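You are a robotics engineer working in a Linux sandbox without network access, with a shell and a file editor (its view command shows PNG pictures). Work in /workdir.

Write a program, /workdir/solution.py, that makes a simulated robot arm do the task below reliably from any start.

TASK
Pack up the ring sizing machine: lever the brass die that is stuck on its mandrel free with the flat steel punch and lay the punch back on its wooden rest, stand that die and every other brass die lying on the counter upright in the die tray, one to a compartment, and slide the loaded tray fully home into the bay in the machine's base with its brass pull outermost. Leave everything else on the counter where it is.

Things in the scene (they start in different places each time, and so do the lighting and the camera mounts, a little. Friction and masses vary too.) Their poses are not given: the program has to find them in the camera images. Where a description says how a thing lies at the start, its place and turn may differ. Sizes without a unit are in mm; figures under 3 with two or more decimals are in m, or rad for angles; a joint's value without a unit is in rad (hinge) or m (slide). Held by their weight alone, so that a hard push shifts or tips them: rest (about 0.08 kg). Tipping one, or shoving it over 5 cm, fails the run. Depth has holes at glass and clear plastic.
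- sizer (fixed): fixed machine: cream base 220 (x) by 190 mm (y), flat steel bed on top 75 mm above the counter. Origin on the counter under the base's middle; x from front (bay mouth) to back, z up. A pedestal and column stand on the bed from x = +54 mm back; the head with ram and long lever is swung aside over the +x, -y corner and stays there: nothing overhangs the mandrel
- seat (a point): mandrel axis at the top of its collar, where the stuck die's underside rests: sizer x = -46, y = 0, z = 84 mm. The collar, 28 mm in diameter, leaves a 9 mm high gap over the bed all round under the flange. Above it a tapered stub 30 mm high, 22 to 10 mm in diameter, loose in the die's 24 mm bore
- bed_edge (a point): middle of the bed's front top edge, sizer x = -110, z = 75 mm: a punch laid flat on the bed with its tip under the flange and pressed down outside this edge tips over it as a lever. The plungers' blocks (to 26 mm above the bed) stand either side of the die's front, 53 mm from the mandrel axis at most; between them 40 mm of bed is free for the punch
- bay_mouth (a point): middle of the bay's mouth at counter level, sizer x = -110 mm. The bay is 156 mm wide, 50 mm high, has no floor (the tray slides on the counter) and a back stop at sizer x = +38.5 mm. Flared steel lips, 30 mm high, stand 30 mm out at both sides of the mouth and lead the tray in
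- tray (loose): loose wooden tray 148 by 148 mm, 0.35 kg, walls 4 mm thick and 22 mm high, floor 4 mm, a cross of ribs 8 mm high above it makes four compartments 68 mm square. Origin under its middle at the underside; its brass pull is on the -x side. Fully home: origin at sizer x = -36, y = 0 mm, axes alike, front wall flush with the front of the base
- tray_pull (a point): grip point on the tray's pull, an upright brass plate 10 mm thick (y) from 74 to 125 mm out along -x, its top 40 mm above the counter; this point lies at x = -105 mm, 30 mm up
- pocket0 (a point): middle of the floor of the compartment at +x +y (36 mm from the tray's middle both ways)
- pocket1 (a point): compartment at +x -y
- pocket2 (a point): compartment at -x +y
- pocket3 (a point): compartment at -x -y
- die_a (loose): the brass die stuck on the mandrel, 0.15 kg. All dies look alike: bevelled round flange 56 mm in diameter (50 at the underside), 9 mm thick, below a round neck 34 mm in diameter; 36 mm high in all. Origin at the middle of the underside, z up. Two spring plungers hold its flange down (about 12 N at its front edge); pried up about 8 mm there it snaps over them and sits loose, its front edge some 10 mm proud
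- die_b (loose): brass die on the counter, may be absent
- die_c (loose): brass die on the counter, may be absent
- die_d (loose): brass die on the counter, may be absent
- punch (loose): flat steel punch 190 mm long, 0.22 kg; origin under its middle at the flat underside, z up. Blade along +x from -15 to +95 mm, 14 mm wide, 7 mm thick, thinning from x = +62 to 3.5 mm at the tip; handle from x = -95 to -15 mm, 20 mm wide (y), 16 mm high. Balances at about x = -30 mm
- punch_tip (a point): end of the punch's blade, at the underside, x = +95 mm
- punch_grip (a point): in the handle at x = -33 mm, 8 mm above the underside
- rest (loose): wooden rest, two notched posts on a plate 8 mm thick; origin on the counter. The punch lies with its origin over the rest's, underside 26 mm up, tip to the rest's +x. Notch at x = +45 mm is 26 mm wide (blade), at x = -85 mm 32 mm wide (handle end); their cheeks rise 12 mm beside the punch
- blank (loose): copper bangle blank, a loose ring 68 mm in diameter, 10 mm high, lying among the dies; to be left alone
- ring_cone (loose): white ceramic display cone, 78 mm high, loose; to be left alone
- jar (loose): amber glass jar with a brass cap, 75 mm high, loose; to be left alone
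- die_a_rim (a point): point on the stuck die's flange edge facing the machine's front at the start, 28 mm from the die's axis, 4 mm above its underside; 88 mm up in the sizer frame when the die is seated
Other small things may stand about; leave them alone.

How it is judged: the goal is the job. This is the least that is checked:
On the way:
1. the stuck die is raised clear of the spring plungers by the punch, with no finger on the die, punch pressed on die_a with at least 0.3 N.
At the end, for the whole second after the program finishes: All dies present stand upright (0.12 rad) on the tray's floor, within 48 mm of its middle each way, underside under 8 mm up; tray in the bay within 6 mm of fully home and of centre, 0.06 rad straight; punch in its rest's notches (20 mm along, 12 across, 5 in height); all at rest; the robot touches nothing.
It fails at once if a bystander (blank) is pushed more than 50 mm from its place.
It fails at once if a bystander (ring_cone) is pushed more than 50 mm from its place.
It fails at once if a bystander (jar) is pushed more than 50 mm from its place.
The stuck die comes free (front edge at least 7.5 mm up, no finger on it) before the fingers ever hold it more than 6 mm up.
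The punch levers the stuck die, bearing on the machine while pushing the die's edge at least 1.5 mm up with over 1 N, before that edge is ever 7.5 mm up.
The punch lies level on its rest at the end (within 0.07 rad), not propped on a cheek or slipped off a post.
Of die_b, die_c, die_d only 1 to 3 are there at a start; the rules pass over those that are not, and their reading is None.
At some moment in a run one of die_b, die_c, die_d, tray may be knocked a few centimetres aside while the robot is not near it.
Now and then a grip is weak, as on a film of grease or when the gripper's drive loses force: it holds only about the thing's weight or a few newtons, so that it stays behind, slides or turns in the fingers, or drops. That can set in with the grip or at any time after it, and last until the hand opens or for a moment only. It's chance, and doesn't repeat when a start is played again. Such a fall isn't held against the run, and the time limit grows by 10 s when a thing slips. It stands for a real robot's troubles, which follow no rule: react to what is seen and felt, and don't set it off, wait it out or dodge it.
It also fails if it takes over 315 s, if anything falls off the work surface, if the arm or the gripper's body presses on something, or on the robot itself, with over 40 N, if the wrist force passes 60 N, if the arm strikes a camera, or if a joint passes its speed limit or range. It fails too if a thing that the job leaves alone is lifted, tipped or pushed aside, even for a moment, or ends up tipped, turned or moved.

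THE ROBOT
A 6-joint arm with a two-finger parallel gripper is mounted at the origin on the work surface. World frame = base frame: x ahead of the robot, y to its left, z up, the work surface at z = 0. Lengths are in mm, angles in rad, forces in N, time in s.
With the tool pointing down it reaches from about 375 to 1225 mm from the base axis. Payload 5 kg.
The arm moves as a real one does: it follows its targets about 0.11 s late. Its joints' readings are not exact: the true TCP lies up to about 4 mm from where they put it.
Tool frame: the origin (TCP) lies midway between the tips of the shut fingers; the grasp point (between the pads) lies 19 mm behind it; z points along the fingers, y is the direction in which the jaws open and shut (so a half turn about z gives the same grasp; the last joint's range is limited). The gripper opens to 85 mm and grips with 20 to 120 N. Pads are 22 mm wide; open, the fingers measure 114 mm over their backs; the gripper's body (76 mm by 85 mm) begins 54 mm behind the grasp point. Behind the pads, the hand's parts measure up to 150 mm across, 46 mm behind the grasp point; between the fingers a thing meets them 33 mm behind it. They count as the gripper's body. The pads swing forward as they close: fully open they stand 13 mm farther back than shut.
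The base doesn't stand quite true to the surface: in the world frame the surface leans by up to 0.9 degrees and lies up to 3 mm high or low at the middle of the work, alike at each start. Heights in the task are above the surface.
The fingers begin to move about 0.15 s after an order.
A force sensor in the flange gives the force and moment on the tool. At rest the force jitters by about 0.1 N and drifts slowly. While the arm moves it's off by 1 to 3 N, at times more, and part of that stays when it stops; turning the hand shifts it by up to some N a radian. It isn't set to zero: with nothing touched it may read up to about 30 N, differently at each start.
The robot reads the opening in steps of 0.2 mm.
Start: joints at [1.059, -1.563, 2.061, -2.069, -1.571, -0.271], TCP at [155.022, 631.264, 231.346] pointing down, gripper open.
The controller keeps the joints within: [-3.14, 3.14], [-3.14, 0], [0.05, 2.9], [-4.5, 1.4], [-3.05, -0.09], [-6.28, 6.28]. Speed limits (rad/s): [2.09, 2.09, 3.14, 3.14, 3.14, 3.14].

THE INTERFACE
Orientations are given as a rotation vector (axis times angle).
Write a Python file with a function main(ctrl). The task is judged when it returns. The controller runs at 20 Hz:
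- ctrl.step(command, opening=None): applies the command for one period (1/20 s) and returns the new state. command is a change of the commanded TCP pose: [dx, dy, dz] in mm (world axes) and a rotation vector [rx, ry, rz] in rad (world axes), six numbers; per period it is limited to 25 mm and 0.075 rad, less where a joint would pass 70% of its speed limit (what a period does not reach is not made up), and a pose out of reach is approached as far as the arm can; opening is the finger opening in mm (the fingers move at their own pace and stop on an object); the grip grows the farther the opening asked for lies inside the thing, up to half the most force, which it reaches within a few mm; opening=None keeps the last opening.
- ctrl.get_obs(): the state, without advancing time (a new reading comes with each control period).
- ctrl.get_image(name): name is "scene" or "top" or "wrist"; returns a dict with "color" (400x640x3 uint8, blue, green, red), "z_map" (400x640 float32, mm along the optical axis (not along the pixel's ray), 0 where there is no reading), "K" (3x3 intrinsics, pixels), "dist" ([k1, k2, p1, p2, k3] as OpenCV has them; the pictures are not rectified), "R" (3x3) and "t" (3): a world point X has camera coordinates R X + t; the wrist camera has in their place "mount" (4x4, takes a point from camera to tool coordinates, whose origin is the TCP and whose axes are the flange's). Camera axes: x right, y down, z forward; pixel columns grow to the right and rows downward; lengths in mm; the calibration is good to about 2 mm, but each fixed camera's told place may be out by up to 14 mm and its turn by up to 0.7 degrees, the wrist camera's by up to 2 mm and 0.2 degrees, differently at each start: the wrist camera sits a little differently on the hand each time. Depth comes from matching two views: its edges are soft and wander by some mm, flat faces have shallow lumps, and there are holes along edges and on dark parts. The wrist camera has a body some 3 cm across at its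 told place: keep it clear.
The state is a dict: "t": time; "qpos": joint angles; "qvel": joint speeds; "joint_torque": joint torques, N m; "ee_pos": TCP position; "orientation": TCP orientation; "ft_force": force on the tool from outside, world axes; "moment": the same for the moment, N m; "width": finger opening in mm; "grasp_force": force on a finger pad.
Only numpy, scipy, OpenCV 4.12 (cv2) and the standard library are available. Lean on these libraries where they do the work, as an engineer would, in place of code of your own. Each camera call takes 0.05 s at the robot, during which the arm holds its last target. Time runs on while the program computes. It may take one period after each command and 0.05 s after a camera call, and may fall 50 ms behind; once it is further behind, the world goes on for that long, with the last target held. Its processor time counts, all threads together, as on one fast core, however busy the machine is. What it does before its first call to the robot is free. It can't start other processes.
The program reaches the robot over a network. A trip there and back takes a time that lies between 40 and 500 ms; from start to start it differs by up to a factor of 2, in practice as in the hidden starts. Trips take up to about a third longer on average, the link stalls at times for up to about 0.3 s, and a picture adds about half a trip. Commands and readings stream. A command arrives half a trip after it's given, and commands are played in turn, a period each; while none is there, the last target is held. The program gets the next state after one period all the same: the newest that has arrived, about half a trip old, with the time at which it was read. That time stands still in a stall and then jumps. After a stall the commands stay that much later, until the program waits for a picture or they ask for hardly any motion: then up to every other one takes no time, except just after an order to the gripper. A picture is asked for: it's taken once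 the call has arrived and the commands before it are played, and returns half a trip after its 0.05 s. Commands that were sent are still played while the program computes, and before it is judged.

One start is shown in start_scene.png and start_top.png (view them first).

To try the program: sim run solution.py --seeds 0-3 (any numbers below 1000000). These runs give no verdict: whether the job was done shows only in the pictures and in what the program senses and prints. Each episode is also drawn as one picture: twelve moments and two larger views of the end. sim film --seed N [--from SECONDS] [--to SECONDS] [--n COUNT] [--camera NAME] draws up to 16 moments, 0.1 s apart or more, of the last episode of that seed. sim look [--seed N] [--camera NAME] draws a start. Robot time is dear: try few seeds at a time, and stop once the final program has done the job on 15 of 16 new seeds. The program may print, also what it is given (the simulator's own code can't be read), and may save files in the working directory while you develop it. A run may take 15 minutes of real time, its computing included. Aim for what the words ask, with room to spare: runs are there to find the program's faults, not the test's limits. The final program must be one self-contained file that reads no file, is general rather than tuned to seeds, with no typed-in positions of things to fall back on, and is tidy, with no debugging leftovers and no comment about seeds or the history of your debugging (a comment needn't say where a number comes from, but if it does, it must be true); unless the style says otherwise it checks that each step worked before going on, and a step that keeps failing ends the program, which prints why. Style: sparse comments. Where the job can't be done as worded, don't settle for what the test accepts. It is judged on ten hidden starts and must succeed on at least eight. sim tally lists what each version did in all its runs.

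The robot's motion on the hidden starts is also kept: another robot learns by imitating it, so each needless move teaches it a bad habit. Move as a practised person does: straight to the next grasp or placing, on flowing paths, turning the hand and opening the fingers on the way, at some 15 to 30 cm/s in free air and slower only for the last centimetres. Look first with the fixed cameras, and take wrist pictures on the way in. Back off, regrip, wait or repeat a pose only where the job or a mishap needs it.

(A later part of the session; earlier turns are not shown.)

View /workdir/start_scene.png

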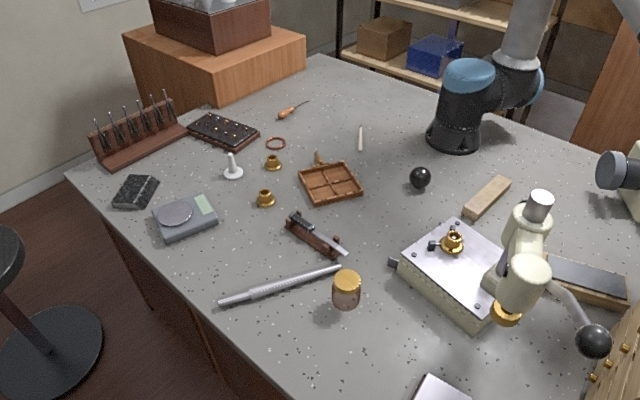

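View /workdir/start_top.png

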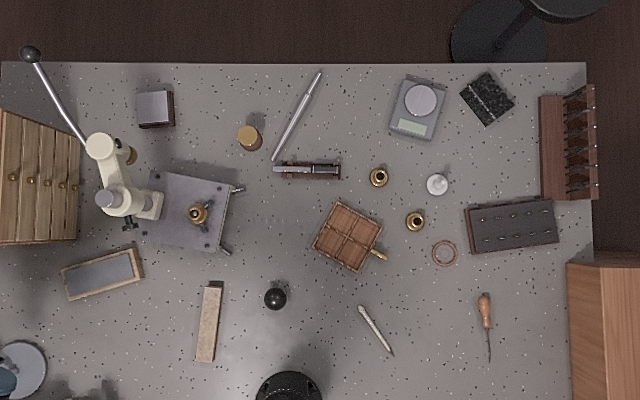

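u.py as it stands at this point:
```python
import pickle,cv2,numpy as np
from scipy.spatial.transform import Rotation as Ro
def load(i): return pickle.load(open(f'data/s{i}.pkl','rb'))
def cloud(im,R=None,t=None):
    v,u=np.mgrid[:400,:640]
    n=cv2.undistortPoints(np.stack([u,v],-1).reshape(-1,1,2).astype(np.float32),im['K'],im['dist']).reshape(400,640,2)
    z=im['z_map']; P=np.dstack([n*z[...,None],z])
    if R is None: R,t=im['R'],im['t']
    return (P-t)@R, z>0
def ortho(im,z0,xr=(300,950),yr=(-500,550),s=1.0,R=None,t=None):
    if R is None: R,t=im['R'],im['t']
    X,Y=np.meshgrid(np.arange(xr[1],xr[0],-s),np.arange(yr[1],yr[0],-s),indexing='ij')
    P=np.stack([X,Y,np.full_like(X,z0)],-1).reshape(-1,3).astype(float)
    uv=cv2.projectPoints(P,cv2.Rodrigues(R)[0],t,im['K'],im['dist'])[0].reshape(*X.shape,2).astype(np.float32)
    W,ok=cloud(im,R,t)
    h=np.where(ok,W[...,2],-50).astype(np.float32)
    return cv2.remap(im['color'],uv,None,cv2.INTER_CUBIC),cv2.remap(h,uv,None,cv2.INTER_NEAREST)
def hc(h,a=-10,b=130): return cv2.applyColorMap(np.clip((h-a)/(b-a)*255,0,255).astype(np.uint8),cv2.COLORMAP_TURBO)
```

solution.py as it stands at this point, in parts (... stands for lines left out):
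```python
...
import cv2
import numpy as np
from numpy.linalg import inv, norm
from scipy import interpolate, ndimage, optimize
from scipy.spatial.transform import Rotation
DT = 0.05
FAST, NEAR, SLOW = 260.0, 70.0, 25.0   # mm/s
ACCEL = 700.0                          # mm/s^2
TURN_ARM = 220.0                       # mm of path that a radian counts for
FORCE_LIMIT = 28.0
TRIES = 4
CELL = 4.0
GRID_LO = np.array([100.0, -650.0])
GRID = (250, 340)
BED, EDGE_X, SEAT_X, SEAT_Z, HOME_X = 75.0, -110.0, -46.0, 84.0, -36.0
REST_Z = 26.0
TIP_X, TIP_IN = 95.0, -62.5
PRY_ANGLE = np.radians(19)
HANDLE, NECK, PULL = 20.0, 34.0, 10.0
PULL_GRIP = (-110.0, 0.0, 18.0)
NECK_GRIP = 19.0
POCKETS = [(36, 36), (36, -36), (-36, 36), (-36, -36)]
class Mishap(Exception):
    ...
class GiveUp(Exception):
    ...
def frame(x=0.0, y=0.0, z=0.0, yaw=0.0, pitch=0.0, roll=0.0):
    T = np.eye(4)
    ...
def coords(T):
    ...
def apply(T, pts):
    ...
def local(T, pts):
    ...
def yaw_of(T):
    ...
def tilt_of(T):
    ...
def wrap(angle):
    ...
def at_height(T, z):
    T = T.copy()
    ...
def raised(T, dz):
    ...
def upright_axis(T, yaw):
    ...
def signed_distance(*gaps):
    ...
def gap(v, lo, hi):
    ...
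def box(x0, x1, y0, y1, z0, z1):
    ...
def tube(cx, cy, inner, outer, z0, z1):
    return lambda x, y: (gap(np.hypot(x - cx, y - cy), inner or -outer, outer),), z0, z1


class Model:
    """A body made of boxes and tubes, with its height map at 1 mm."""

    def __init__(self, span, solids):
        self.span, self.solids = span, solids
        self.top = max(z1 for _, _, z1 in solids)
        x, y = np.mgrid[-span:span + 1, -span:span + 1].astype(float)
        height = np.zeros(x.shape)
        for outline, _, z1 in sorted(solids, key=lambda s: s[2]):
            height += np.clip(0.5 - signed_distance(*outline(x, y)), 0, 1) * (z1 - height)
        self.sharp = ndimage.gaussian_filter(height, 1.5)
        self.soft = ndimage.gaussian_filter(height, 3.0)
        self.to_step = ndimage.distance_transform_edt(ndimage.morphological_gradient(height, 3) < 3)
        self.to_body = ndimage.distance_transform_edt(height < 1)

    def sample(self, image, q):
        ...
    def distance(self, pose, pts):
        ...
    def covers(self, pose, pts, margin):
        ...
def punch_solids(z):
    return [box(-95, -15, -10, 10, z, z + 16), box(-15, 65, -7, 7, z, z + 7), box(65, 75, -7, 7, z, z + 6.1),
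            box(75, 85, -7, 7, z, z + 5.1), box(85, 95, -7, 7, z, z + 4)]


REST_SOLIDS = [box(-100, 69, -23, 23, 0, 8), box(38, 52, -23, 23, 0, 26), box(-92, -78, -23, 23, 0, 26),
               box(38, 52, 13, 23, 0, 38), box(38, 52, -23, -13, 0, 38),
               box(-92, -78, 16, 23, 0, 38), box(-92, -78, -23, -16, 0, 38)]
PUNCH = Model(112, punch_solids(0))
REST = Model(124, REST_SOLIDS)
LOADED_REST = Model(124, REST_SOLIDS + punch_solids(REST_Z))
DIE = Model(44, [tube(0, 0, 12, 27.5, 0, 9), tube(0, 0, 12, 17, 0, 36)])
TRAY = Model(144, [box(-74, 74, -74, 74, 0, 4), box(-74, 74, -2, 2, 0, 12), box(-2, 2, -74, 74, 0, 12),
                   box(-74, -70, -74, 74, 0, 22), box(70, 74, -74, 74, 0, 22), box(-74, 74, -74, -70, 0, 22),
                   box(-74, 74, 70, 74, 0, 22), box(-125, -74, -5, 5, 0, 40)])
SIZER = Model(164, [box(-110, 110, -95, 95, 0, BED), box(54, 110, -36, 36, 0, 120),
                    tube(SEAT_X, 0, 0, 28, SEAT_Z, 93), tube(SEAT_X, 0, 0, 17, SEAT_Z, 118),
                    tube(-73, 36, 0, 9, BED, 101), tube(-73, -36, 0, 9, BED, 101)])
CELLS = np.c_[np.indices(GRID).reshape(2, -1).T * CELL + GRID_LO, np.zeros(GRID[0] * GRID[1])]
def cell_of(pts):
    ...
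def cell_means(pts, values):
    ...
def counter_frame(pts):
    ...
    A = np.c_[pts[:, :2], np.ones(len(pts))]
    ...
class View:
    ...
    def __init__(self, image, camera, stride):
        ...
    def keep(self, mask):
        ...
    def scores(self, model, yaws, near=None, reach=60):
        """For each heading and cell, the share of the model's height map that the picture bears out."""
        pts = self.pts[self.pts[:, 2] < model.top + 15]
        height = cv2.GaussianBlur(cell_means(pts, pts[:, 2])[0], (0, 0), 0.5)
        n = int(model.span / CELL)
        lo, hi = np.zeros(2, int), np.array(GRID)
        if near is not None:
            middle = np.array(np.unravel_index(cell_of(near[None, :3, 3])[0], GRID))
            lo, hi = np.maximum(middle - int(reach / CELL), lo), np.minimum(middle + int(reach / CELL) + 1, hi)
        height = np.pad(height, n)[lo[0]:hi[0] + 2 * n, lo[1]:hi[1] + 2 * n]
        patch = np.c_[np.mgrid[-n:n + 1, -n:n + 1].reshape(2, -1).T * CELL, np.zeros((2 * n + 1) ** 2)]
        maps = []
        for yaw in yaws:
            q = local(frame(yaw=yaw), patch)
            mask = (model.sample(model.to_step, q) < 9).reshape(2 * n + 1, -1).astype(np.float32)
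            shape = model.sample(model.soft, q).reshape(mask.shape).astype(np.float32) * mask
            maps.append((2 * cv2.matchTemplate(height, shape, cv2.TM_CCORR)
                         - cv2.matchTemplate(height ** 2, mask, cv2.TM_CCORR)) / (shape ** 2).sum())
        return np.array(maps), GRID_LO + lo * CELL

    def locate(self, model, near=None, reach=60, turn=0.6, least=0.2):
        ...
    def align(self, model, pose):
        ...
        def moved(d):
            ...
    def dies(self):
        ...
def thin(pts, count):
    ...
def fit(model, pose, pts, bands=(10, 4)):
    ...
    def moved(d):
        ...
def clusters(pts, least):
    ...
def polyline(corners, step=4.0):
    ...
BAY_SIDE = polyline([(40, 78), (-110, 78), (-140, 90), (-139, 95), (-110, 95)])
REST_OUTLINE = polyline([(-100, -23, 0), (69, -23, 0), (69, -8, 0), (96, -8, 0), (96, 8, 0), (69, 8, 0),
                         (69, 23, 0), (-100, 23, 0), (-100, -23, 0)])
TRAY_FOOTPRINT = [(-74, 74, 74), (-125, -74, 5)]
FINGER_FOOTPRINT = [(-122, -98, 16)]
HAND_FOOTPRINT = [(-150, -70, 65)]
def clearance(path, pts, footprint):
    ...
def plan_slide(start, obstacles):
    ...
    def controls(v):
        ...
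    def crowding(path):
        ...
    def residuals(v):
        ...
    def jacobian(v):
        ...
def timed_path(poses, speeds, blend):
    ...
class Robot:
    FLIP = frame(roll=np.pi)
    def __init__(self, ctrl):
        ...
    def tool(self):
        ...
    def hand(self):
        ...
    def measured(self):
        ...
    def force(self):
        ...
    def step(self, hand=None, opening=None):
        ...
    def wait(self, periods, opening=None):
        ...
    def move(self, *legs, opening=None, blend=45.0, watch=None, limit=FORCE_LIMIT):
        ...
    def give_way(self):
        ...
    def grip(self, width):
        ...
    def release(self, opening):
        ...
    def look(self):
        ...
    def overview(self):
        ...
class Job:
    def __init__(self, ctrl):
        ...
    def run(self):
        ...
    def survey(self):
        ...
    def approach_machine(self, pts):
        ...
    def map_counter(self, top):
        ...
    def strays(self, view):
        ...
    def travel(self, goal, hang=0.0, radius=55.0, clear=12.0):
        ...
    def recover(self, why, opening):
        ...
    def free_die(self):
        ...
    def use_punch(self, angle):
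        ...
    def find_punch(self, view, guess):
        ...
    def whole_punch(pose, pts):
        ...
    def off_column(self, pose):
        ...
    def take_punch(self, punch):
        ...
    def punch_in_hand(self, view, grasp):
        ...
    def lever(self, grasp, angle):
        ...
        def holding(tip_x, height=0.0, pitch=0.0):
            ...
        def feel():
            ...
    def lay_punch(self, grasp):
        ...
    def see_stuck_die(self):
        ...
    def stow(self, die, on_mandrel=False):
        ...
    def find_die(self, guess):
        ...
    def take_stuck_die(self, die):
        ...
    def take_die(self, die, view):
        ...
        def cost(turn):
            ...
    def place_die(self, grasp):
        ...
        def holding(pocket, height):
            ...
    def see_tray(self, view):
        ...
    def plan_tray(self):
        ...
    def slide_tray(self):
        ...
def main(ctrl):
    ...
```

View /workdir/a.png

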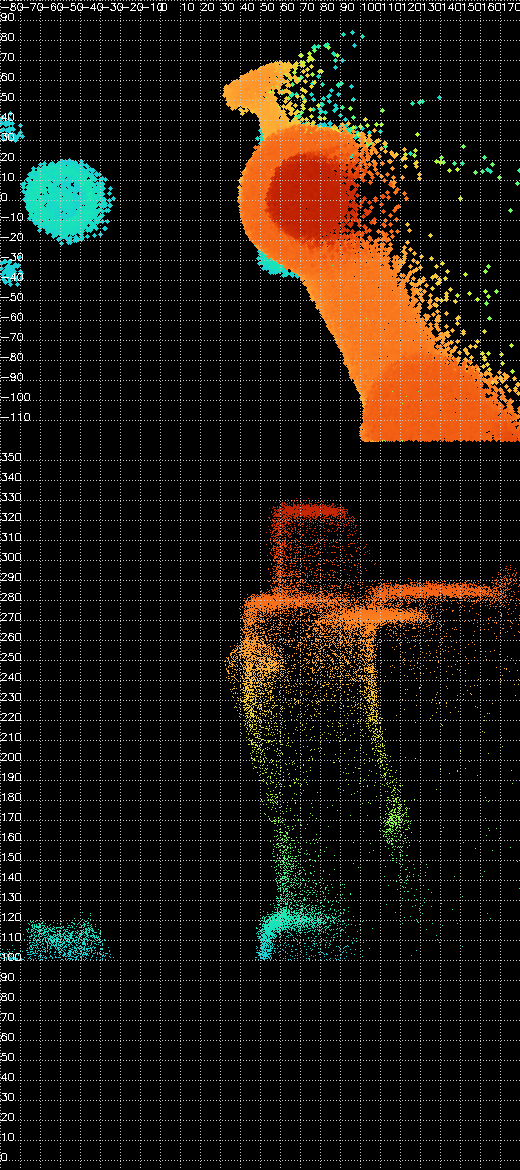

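```bash
cd /workdir; python3 - <<'E'
from u import load; import solution as s, numpy as np
for i in (0,1,2):
    im=load(i)['top']
    class C:
        def get_obs(_): return load(i)['obs']
        def get_image(_,n): return im
    j=s.Job(C()); top=j.robot.overview(); print(s.coords(top.counter), s.coords(j.robot.hand))
    S=top.locate(s.SIZER); print(s.coords(S)); p=s.local(S,top.pts); p=p[(p[:,2]>150)&(np.hypot(p[:,0],p[:,1])<260)]; print(p[np.argsort(p[:,0])[:6]].round())
E
```

```text
[ 0.00000000e+00  0.00000000e+00  1.60568596e+00 -1.73472348e-18
 -3.17802362e-03  1.59622787e-02] [ 1.55022378e+02  6.31261372e+02  2.31344408e+02  1.33000330e+00
 -9.57649437e-05 -2.98532839e-05]
[577.2950588  202.74080473   0.          -1.82518517   0.
   0.        ]
[[-219.  132.  236.]
 [-216.  145.  275.]
 [-215.  136.  258.]
 [-212.  147.  287.]
 [-209.  154.  310.]
 [-208.  151.  307.]]
[ 0.00000000e+00  0.00000000e+00 -9.76823116e+00  0.00000000e+00
 -3.01193462e-03  2.41998213e-02] [ 1.55022004e+02  6.31264204e+02  2.31345405e+02  1.32999932e+00
 -9.93813595e-05 -3.01483706e-05]
[613.69658064 241.06013195   0.           1.6097334    0.
   0.        ]
[[ 38.  56. 246.]
 [ 38.  53. 245.]
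 [ 39.  54. 251.]
 [ 39.  56. 248.]
 [ 40.  56. 253.]
 [ 41.  51. 244.]]
[ 0.00000000e+00  0.00000000e+00  1.34766180e+00  1.73472348e-18
 -1.08602749e-02  1.63605280e-02] [ 1.55019879e+02  6.31263024e+02  2.31344125e+02  1.33000063e+00
 -9.49967780e-05 -3.16606742e-05]
[488.05987573 168.61267136   0.           1.34130121   0.
   0.        ]
[[ 37.  52. 244.]
 [ 37.  50. 244.]
 [ 38.  52. 249.]
 [ 39.  50. 248.]
 [ 39.  48. 238.]
 [ 40.  55. 254.]]
```

```bash
cd /workdir; python3 - <<'E'
s=open('solution.py').read()
s=s.replace('''    def __init__(self, span, solids):
        self.span, self.solids = span, solids
        self.top = max(z1 for _, _, z1 in solids)
''','''    def __init__(self, span, solids, headroom=15.0):
        self.span, self.solids, self.headroom = span, solids, headroom
        self.top = max(z1 for _, _, z1 in solids)
''')
s=s.replace("tube(-73, -36, 0, 9, BED, 101)])","tube(-73, -36, 0, 9, BED, 101)], headroom=220)")
s=s.replace('''        pts = self.pts[self.pts[:, 2] < model.top + 15]
        height = cv2.GaussianBlur(cell_means(pts, pts[:, 2])[0], (0, 0), 0.5)''','''        pts = self.pts[self.pts[:, 2] < model.top + model.headroom]
        height = cv2.GaussianBlur(cell_means(pts, np.minimum(pts[:, 2], model.top + 15))[0], (0, 0), 0.5)''')
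open('solution.py','w').write(s)
E
OMP_NUM_THREADS=1 python3 t6.py
```

View /workdir/a.png

```text
0 0.8 0.95 0.85 3 0.72 0.03 z 230.0 plan 0.14 [ 3.9  3.4 51.2 65.6]
1 0.8 0.92 0.83 0 0.84 0.03 z 230.0 plan 0.2 the punch's rest stands in the tray's way into the bay, and is not to be moved
2 0.82 0.95 0.9 0 0.87 0.03 z 377.0 plan 0.22 [ 3.2  3.6 81.2 28.8]
3 0.81 0.91 0.81 1 0.84 0.03 z 377.0 plan 0.12 [ 4.   4.  77.7 62.8]
4 0.8 0.93 0.81 3 0.83 0.03 z 230.0 plan 0.17 the punch's rest stands in the tray's way into the bay, and is not to be moved
5 0.81 0.91 0.73 1 0.79 0.03 z 230.0 plan 0.15 [ 3.9  3.9 30.4 70.6]
6 0.8 0.91 0.81 3 0.88 0.04 z 230.0 plan 0.12 [ 3.9  3.8 42.8 72.6]
7 0.8 0.93 0.84 2 0.87 0.03 z 230.0 plan 0.36 the tray has no clear way into the bay
8 0.8 0.92 0.77 1 0.85 0.03 z 377.0 plan 0.28 the punch's rest stands in the tray's way into the bay, and is not to be moved
9 0.78 0.94 0.87 1 0.85 0.03 z 230.0 plan 0.3 the punch's rest stands in the tray's way into the bay, and is not to be moved
10 0.8 0.89 0.8 2 0.85 0.03 z 230.0 plan 0.14 [ 4.   3.9 80.8 59.8]
11 0.8 0.91 0.79 3 0.81 0.04 z 230.0 plan 0.12 [ 3.9  3.9 56.5 45.2]
12 0.81 0.91 0.84 0 0.79 0.03 z 230.0 plan 0.16 [ 3.3  3.5 30.1 26.6]
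13 0.82 0.9 0.89 1 0.93 0.04 z 230.0 plan 0.13 [ 3.5  4.  33.5 74.2]
14 0.8 0.94 0.77 2 0.89 0.04 z 230.0 plan 0.12 [ 4.   3.7 33.7 33.4]
15 0.8 0.92 0.78 0 0.83 0.03 z 230.0 plan 0.19 [ 3.8  3.8 85.4 70.6]
16 0.8 0.95 0.88 3 0.76 0.03 z 230.0 plan 0.1 [ 2.6  2.6  8.9 75.8]
17 0.8 0.94 0.88 0 0.81 0.03 z 230.0 plan 0.15 [ 3.8  3.9 74.3 52.3]
18 0.8 0.94 0.78 1 0.97 0.04 z 230.0 plan 0.16 [ 4.   3.7 44.  70.8]
19 0.79 0.94 0.84 3 0.81 0.03 z 230.0 plan 0.09 [ 4.   4.  43.9 36.9]
20 0.81 0.9 0.83 0 0.85 0.03 z 397.0 plan 0.16 [ 3.8  4.  29.1 38.5]
21 0.79 0.93 0.81 1 0.8 0.03 z 230.0 plan 0.09 [ 4.   3.6 31.6 70.2]
22 0.81 0.92 0.76 2 0.91 0.03 z 230.0 plan 0.14 [ 3.9  3.8 50.2 63.3]
23 0.78 0.91 0.82 3 0.82 0.03 z 230.0 plan 0.16 [ 3.3  3.9 29.5 72.2]
24 0.82 0.96 0.81 1 0.84 0.03 z 337.0 plan 0.13 [ 3.8  3.9 40.6 66.2]
Traceback (most recent call last):
  File "/workdir/t6.py", line 12, in <module>
    mv=[]; j.robot.move=lambda *l:mv.extend(l); t=time.time(); j.approach_machine(top.pts); t2=time.time()-t
                                                               ~~~~~~~~~~~~~~~~~~^^^^^^^^^
  File "/workdir/solution.py", line 548, in approach_machine
    raise GiveUp("there is no clear way past the machine's column")
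solution.GiveUp: there is no clear way past the machine's column
```

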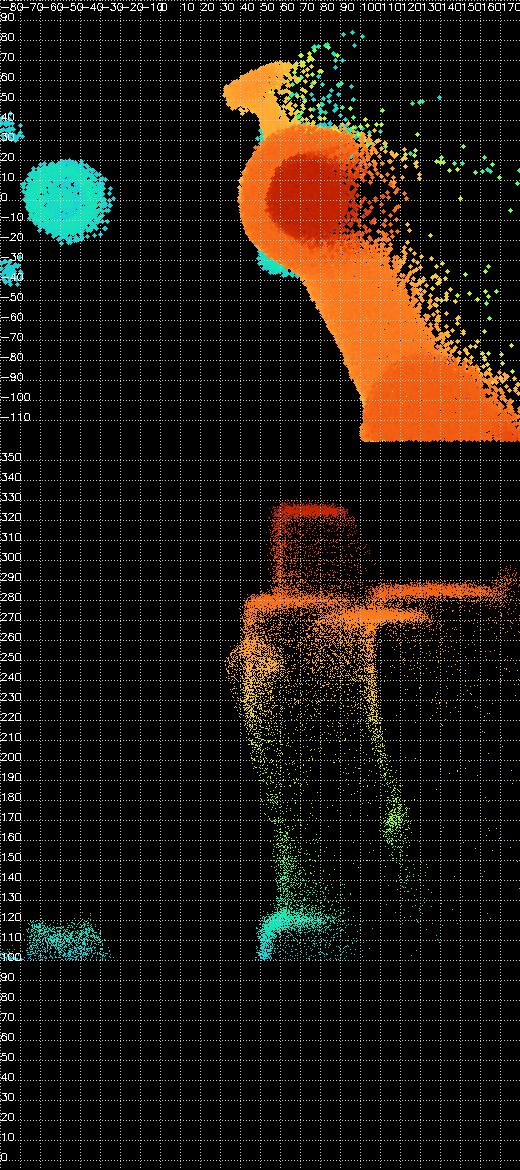

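```bash
cd /workdir; python3 - <<'E'
from u import load; import solution as s, numpy as np, cv2
from scipy import ndimage
for i in range(0,40):
    im=load(i)['top']
    class C:
        def get_obs(_): return load(i)['obs']
        def get_image(_,n): return im
    top=s.Job(C()).robot.overview()
    v,u=np.nonzero(im['z_map']); 
    col=im['color'].astype(np.float32); g=np.median(col[100:380,150:500].reshape(-1,3),axis=0); wb=np.clip(col*(g.mean()/g),0,255).astype(np.uint8)
    hsv=cv2.cvtColor(wb,cv2.COLOR_BGR2HSV)
    maps,corner=top.scores(s.DIE,[0.]); m=maps[0]; pk=np.argwhere((m>.5)&(m==ndimage.maximum_filter(m,11))); out=[]
    for ij in pk:
        xy=corner+4*ij; sel=np.hypot(*(top.pts[:,:2]-xy).T)<26
        W=s.apply(top.counter,top.pts[sel]); uv=cv2.projectPoints(W,cv2.Rodrigues(im['R'])[0],im['t'],im['K'],im['dist'])[0][:,0].round().astype(int)
        h=hsv[uv[:,1],uv[:,0]]
        if np.median(h[:,1])>40: out.append(f"{m[tuple(ij)]:.2f} b{top.brass[sel].mean():.2f} h{np.percentile(h[:,0],[10,90]).astype(int)} s{int(np.percentile(h[:,1],15))}")
    T=top.locate(s.TRAY,least=.4); uv=cv2.projectPoints(s.apply(top.counter@T,np.random.rand(200,3)*[120,120,0]-[60,60,-4]),cv2.Rodrigues(im['R'])[0],im['t'],im['K'],im['dist'])[0][:,0].round().astype(int)
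    print(i,g,np.percentile(hsv[uv[:,1],uv[:,0],0],[50,98]),out)
E
```

```text
0 [133. 136. 142.] [10. 11.] ['0.90 b0.81 h[17 20] s60', '0.52 b0.00 h[ 9 11] s41', '0.54 b0.00 h[ 9 11] s36', '0.51 b0.00 h[ 9 11] s33', '0.51 b0.00 h[10 11] s68', '0.52 b0.00 h[ 9 11] s45', '0.57 b0.00 h[10 11] s68', '0.50 b0.00 h[ 9 11] s34', '0.93 b0.81 h[17 20] s58', '0.88 b0.82 h[17 20] s61']
1 [134. 136. 141.] [10. 11.] ['0.85 b0.31 h[16 18] s62', '0.54 b0.00 h[ 9 11] s31', '0.85 b0.27 h[16 17] s62', '0.51 b0.00 h[ 9 11] s45']
2 [114. 115. 120.] [12. 13.] ['0.90 b0.40 h[15 18] s68', '0.61 b0.00 h[10 13] s24', '0.89 b0.37 h[15 18] s65', '0.52 b0.00 h[11 13] s40', '0.52 b0.00 h[11 12] s85', '0.50 b0.00 h[11 12] s48', '0.51 b0.00 h[11 13] s77', '0.51 b0.00 h[11 13] s40', '0.86 b0.30 h[15 18] s62']
3 [123. 125. 130.] [11. 12.] ['0.51 b0.00 h[11 12] s70', '0.86 b0.84 h[17 19] s61']
4 [138. 140. 147.] [11. 12.] ['0.88 b0.73 h[17 21] s53', '0.56 b0.00 h[11 12] s32', '0.53 b0.00 h[11 12] s58', '0.56 b0.00 h[11 12] s47', '0.52 b0.00 h[11 12] s70', '0.86 b0.82 h[17 20] s60', '0.55 b0.00 h[11 12] s48', '0.91 b0.77 h[17 21] s58']
5 [114. 116. 120.] [11. 12.] ['0.56 b0.00 h[11 12] s30', '0.54 b0.00 h[10 12] s29', '0.92 b0.79 h[17 20] s61', '0.50 b0.00 h[11 12] s34']
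6 [122. 124. 130.] [12. 13.] ['0.92 b0.66 h[18 21] s50', '0.55 b0.00 h[11 14] s31', '0.91 b0.65 h[17 21] s49', '0.52 b0.00 h[12 13] s77', '0.88 b0.59 h[18 21] s50', '0.51 b0.00 h[11 13] s49']
7 [128. 129. 135.] [11. 12.] ['0.87 b0.74 h[17 21] s58', '0.57 b0.00 h[ 9 11] s25', '0.89 b0.71 h[17 21] s57', '0.56 b0.00 h[ 9 11] s21', '0.51 b0.00 h[ 9 11] s30']
8 [119. 121. 126.] [11. 12.] ['0.51 b0.00 h[10 12] s22', '0.55 b0.00 h[10 12] s30', '0.86 b0.67 h[16 20] s53']
9 [128. 131. 138.] [12. 13.] ['0.52 b0.00 h[11 13] s36', '0.85 b0.79 h[17 20] s58', '0.51 b0.00 h[11 12] s27', '0.52 b0.00 h[11 12] s61', '0.55 b0.00 h[11 13] s38']
10 [115. 116. 122.] [11. 12.] ['0.85 b0.35 h[16 19] s57', '0.52 b0.00 h[10 12] s39', '0.91 b0.54 h[17 19] s61', '0.93 b0.60 h[17 20] s59']
11 [140. 143. 150.] [12. 13.] ['0.92 b0.67 h[14 24] s50', '0.53 b0.00 h[12 13] s36', '0.88 b0.76 h[17 20] s54', '0.55 b0.00 h[12 13] s54', '0.86 b0.82 h[18 20] s59']
12 [126. 128. 133.] [10. 11.] ['0.55 b0.00 h[10 11] s44', '0.51 b0.00 h[ 8 11] s34', '0.79 b0.35 h[15 19] s45']
13 [116. 117. 121.] [11. 12.] ['0.53 b0.00 h[10 12] s34', '0.92 b0.75 h[17 19] s60', '0.57 b0.00 h[10 11] s40', '0.50 b0.00 h[10 11] s37']
14 [110. 112. 117.] [11. 11.] ['0.82 b0.73 h[16 19] s61', '0.90 b0.60 h[15 19] s59', '0.56 b0.00 h[10 11] s53', '0.50 b0.00 h[ 9 11] s44']
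15 [126. 129. 135.] [10. 11.] ['0.51 b0.00 h[ 9 11] s41', '0.53 b0.00 h[10 11] s67', '0.57 b0.00 h[ 9 10] s35', '0.84 b0.27 h[16 19] s48']
16 [129. 131. 137.] [11. 12.] ['0.90 b0.67 h[17 21] s49', '0.50 b0.00 h[10 12] s42', '0.55 b0.00 h[10 12] s36', '0.54 b0.00 h[10 12] s56', '0.90 b0.69 h[17 22] s50', '0.86 b0.66 h[17 23] s48', '0.55 b0.00 h[10 12] s45', '0.58 b0.00 h[10 12] s30']
17 [124. 125. 130.] [12. 12.] ['0.85 b0.26 h[16 18] s58', '0.51 b0.00 h[ 9 12] s25', '0.83 b0.32 h[16 18] s59']
18 [131. 134. 139.] [12. 12.] ['0.84 b0.74 h[17 19] s55', '0.51 b0.00 h[10 12] s29', '0.52 b0.00 h[11 12] s71', '0.51 b0.00 h[11 12] s71', '0.54 b0.00 h[11 12] s64']
19 [114. 115. 121.] [12. 12.] ['0.55 b0.00 h[10 13] s28', '0.83 b0.58 h[16 21] s50', '0.53 b0.00 h[11 12] s49', '0.53 b0.00 h[11 12] s73', '0.92 b0.60 h[16 20] s55', '0.93 b0.69 h[17 21] s57']
20 [121. 122. 128.] [10. 11.] ['0.60 b0.00 h[ 9 11] s34', '0.56 b0.00 h[ 8 11] s23', '0.55 b0.00 h[ 8 10] s20', '0.91 b0.00 h[15 18] s44', '0.50 b0.00 h[ 9 11] s59', '0.51 b0.00 h[ 9 11] s43', '0.52 b0.00 h[ 9 11] s31', '0.83 b0.00 h[15 18] s47']
21 [116. 119. 124.] [10. 11.] ['0.51 b0.00 h[10 11] s59', '0.51 b0.00 h[ 9 10] s34', '0.86 b0.65 h[16 18] s55']
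22 [128. 129. 135.] [10. 10.] ['0.88 b0.67 h[16 19] s67', '0.57 b0.00 h[ 9 10] s43', '0.57 b0.00 h[ 9 10] s75', '0.52 b0.00 h[ 9 10] s32', '0.92 b0.55 h[16 19] s65', '0.50 b0.00 h[ 9 10] s40', '0.52 b0.00 h[ 9 10] s65', '0.53 b0.00 h[ 9 10] s41']
23 [123. 125. 130.] [11. 12.] ['0.88 b0.80 h[17 20] s61', '0.52 b0.00 h[10 12] s32', '0.53 b0.00 h[11 12] s47', '0.86 b0.71 h[17 20] s56', '0.51 b0.00 h[10 12] s31', '0.84 b0.61 h[17 20] s49']
24 [118. 119. 125.] [12.   12.02] ['0.89 b0.53 h[16 19] s61', '0.54 b0.00 h[11 12] s40', '0.52 b0.00 h[11 13] s32', '0.50 b0.00 h[11 12] s86', '0.50 b0.00 h[11 12] s42']
25 [130. 130. 136.] [11. 12.] ['0.56 b0.00 h[11 12] s50', '0.89 b0.56 h[17 21] s53', '0.52 b0.00 h[11 12] s43', '0.56 b0.00 h[11 13] s22']
26 [132. 133. 139.] [13. 13.] ['0.83 b0.58 h[17 20] s51', '0.51 b0.00 h[12 15] s22', '0.85 b0.64 h[17 20] s55', '0.50 b0.00 h[12 13] s58', '0.85 b0.66 h[17 20] s54', '0.52 b0.00 h[12 13] s60', '0.54 b0.00 h[12 14] s43']
27 [114. 115. 121.] [11. 12.] ['0.91 b0.75 h[17 20] s58']
28 [123. 126. 131.] [11. 12.] ['0.84 b0.68 h[17 20] s51', '0.51 b0.00 h[ 9 12] s33']
29 [125. 128. 132.] [12.   12.02] ['0.53 b0.00 h[11 12] s52', '0.56 b0.00 h[11 12] s37', '0.86 b0.87 h[17 19] s65', '0.51 b0.00 h[11 12] s40', '0.53 b0.00 h[11 12] s30']
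30 [123. 125. 132.] [11. 11.] ['0.88 b0.71 h[18 22] s51', '0.54 b0.00 h[10 11] s56']
31 [132. 134. 140.] [11. 12.] ['0.82 b0.17 h[14 19] s54', '0.53 b0.00 h[10 11] s30', '0.50 b0.00 h[10 11] s68', '0.87 b0.20 h[15 18] s60', '0.52 b0.00 h[10 11] s47']
32 [122. 125. 130.] [11. 11.] ['0.88 b0.84 h[17 19] s59', '0.55 b0.00 h[ 9 11] s25', '0.51 b0.00 h[10 11] s44', '0.88 b0.81 h[18 19] s60']
33 [136. 138. 144.] [12. 12.] ['0.51 b0.00 h[10 12] s45', '0.83 b0.75 h[17 19] s61']
34 [117. 119. 125.] [11. 11.] ['0.56 b0.00 h[10 11] s64', '0.87 b0.00 h[15 18] s51', '0.53 b0.00 h[ 9 11] s53', '0.57 b0.00 h[ 9 11] s32']
35 [136. 138. 143.] [11. 12.] ['0.52 b0.00 h[ 9 11] s24', '0.56 b0.00 h[ 9 11] s28', '0.82 b0.64 h[17 19] s55', '0.56 b0.00 h[10 11] s35', '0.51 b0.00 h[10 11] s49', '0.89 b0.56 h[17 19] s51', '0.85 b0.56 h[17 19] s50']
36 [114. 114. 120.] [11. 12.] ['0.87 b0.32 h[16 20] s57', '0.53 b0.00 h[10 12] s46', '0.51 b0.00 h[11 12] s57', '0.53 b0.00 h[10 12] s39', '0.90 b0.25 h[16 20] s53', '0.54 b0.00 h[10 12] s56', '0.90 b0.38 h[17 20] s56']
37 [119. 122. 128.] [13. 14.] ['0.52 b0.00 h[12 14] s58', '0.87 b0.18 h[16 18] s55', '0.86 b0.08 h[15 18] s61', '0.53 b0.00 h[12 13] s44', '0.53 b0.00 h[12 14] s60']
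38 [124. 126. 131.] [10. 12.] ['0.85 b0.63 h[16 19] s53', '0.50 b0.00 h[ 9 11] s47', '0.51 b0.00 h[10 11] s55', '0.56 b0.00 h[ 9 11] s39', '0.51 b0.00 h[10 11] s46', '0.55 b0.00 h[ 9 11] s34', '0.88 b0.56 h[17 20] s49']
39 [113. 115. 122.] [11. 12.] ['0.82 b0.12 h[11 19] s56', '0.60 b0.00 h[10 12] s53', '0.53 b0.00 h[ 9 12] s24', '0.52 b0.00 h[11 12] s48', '0.86 b0.12 h[14 22] s44', '0.90 b0.20 h[15 20] s51']
```

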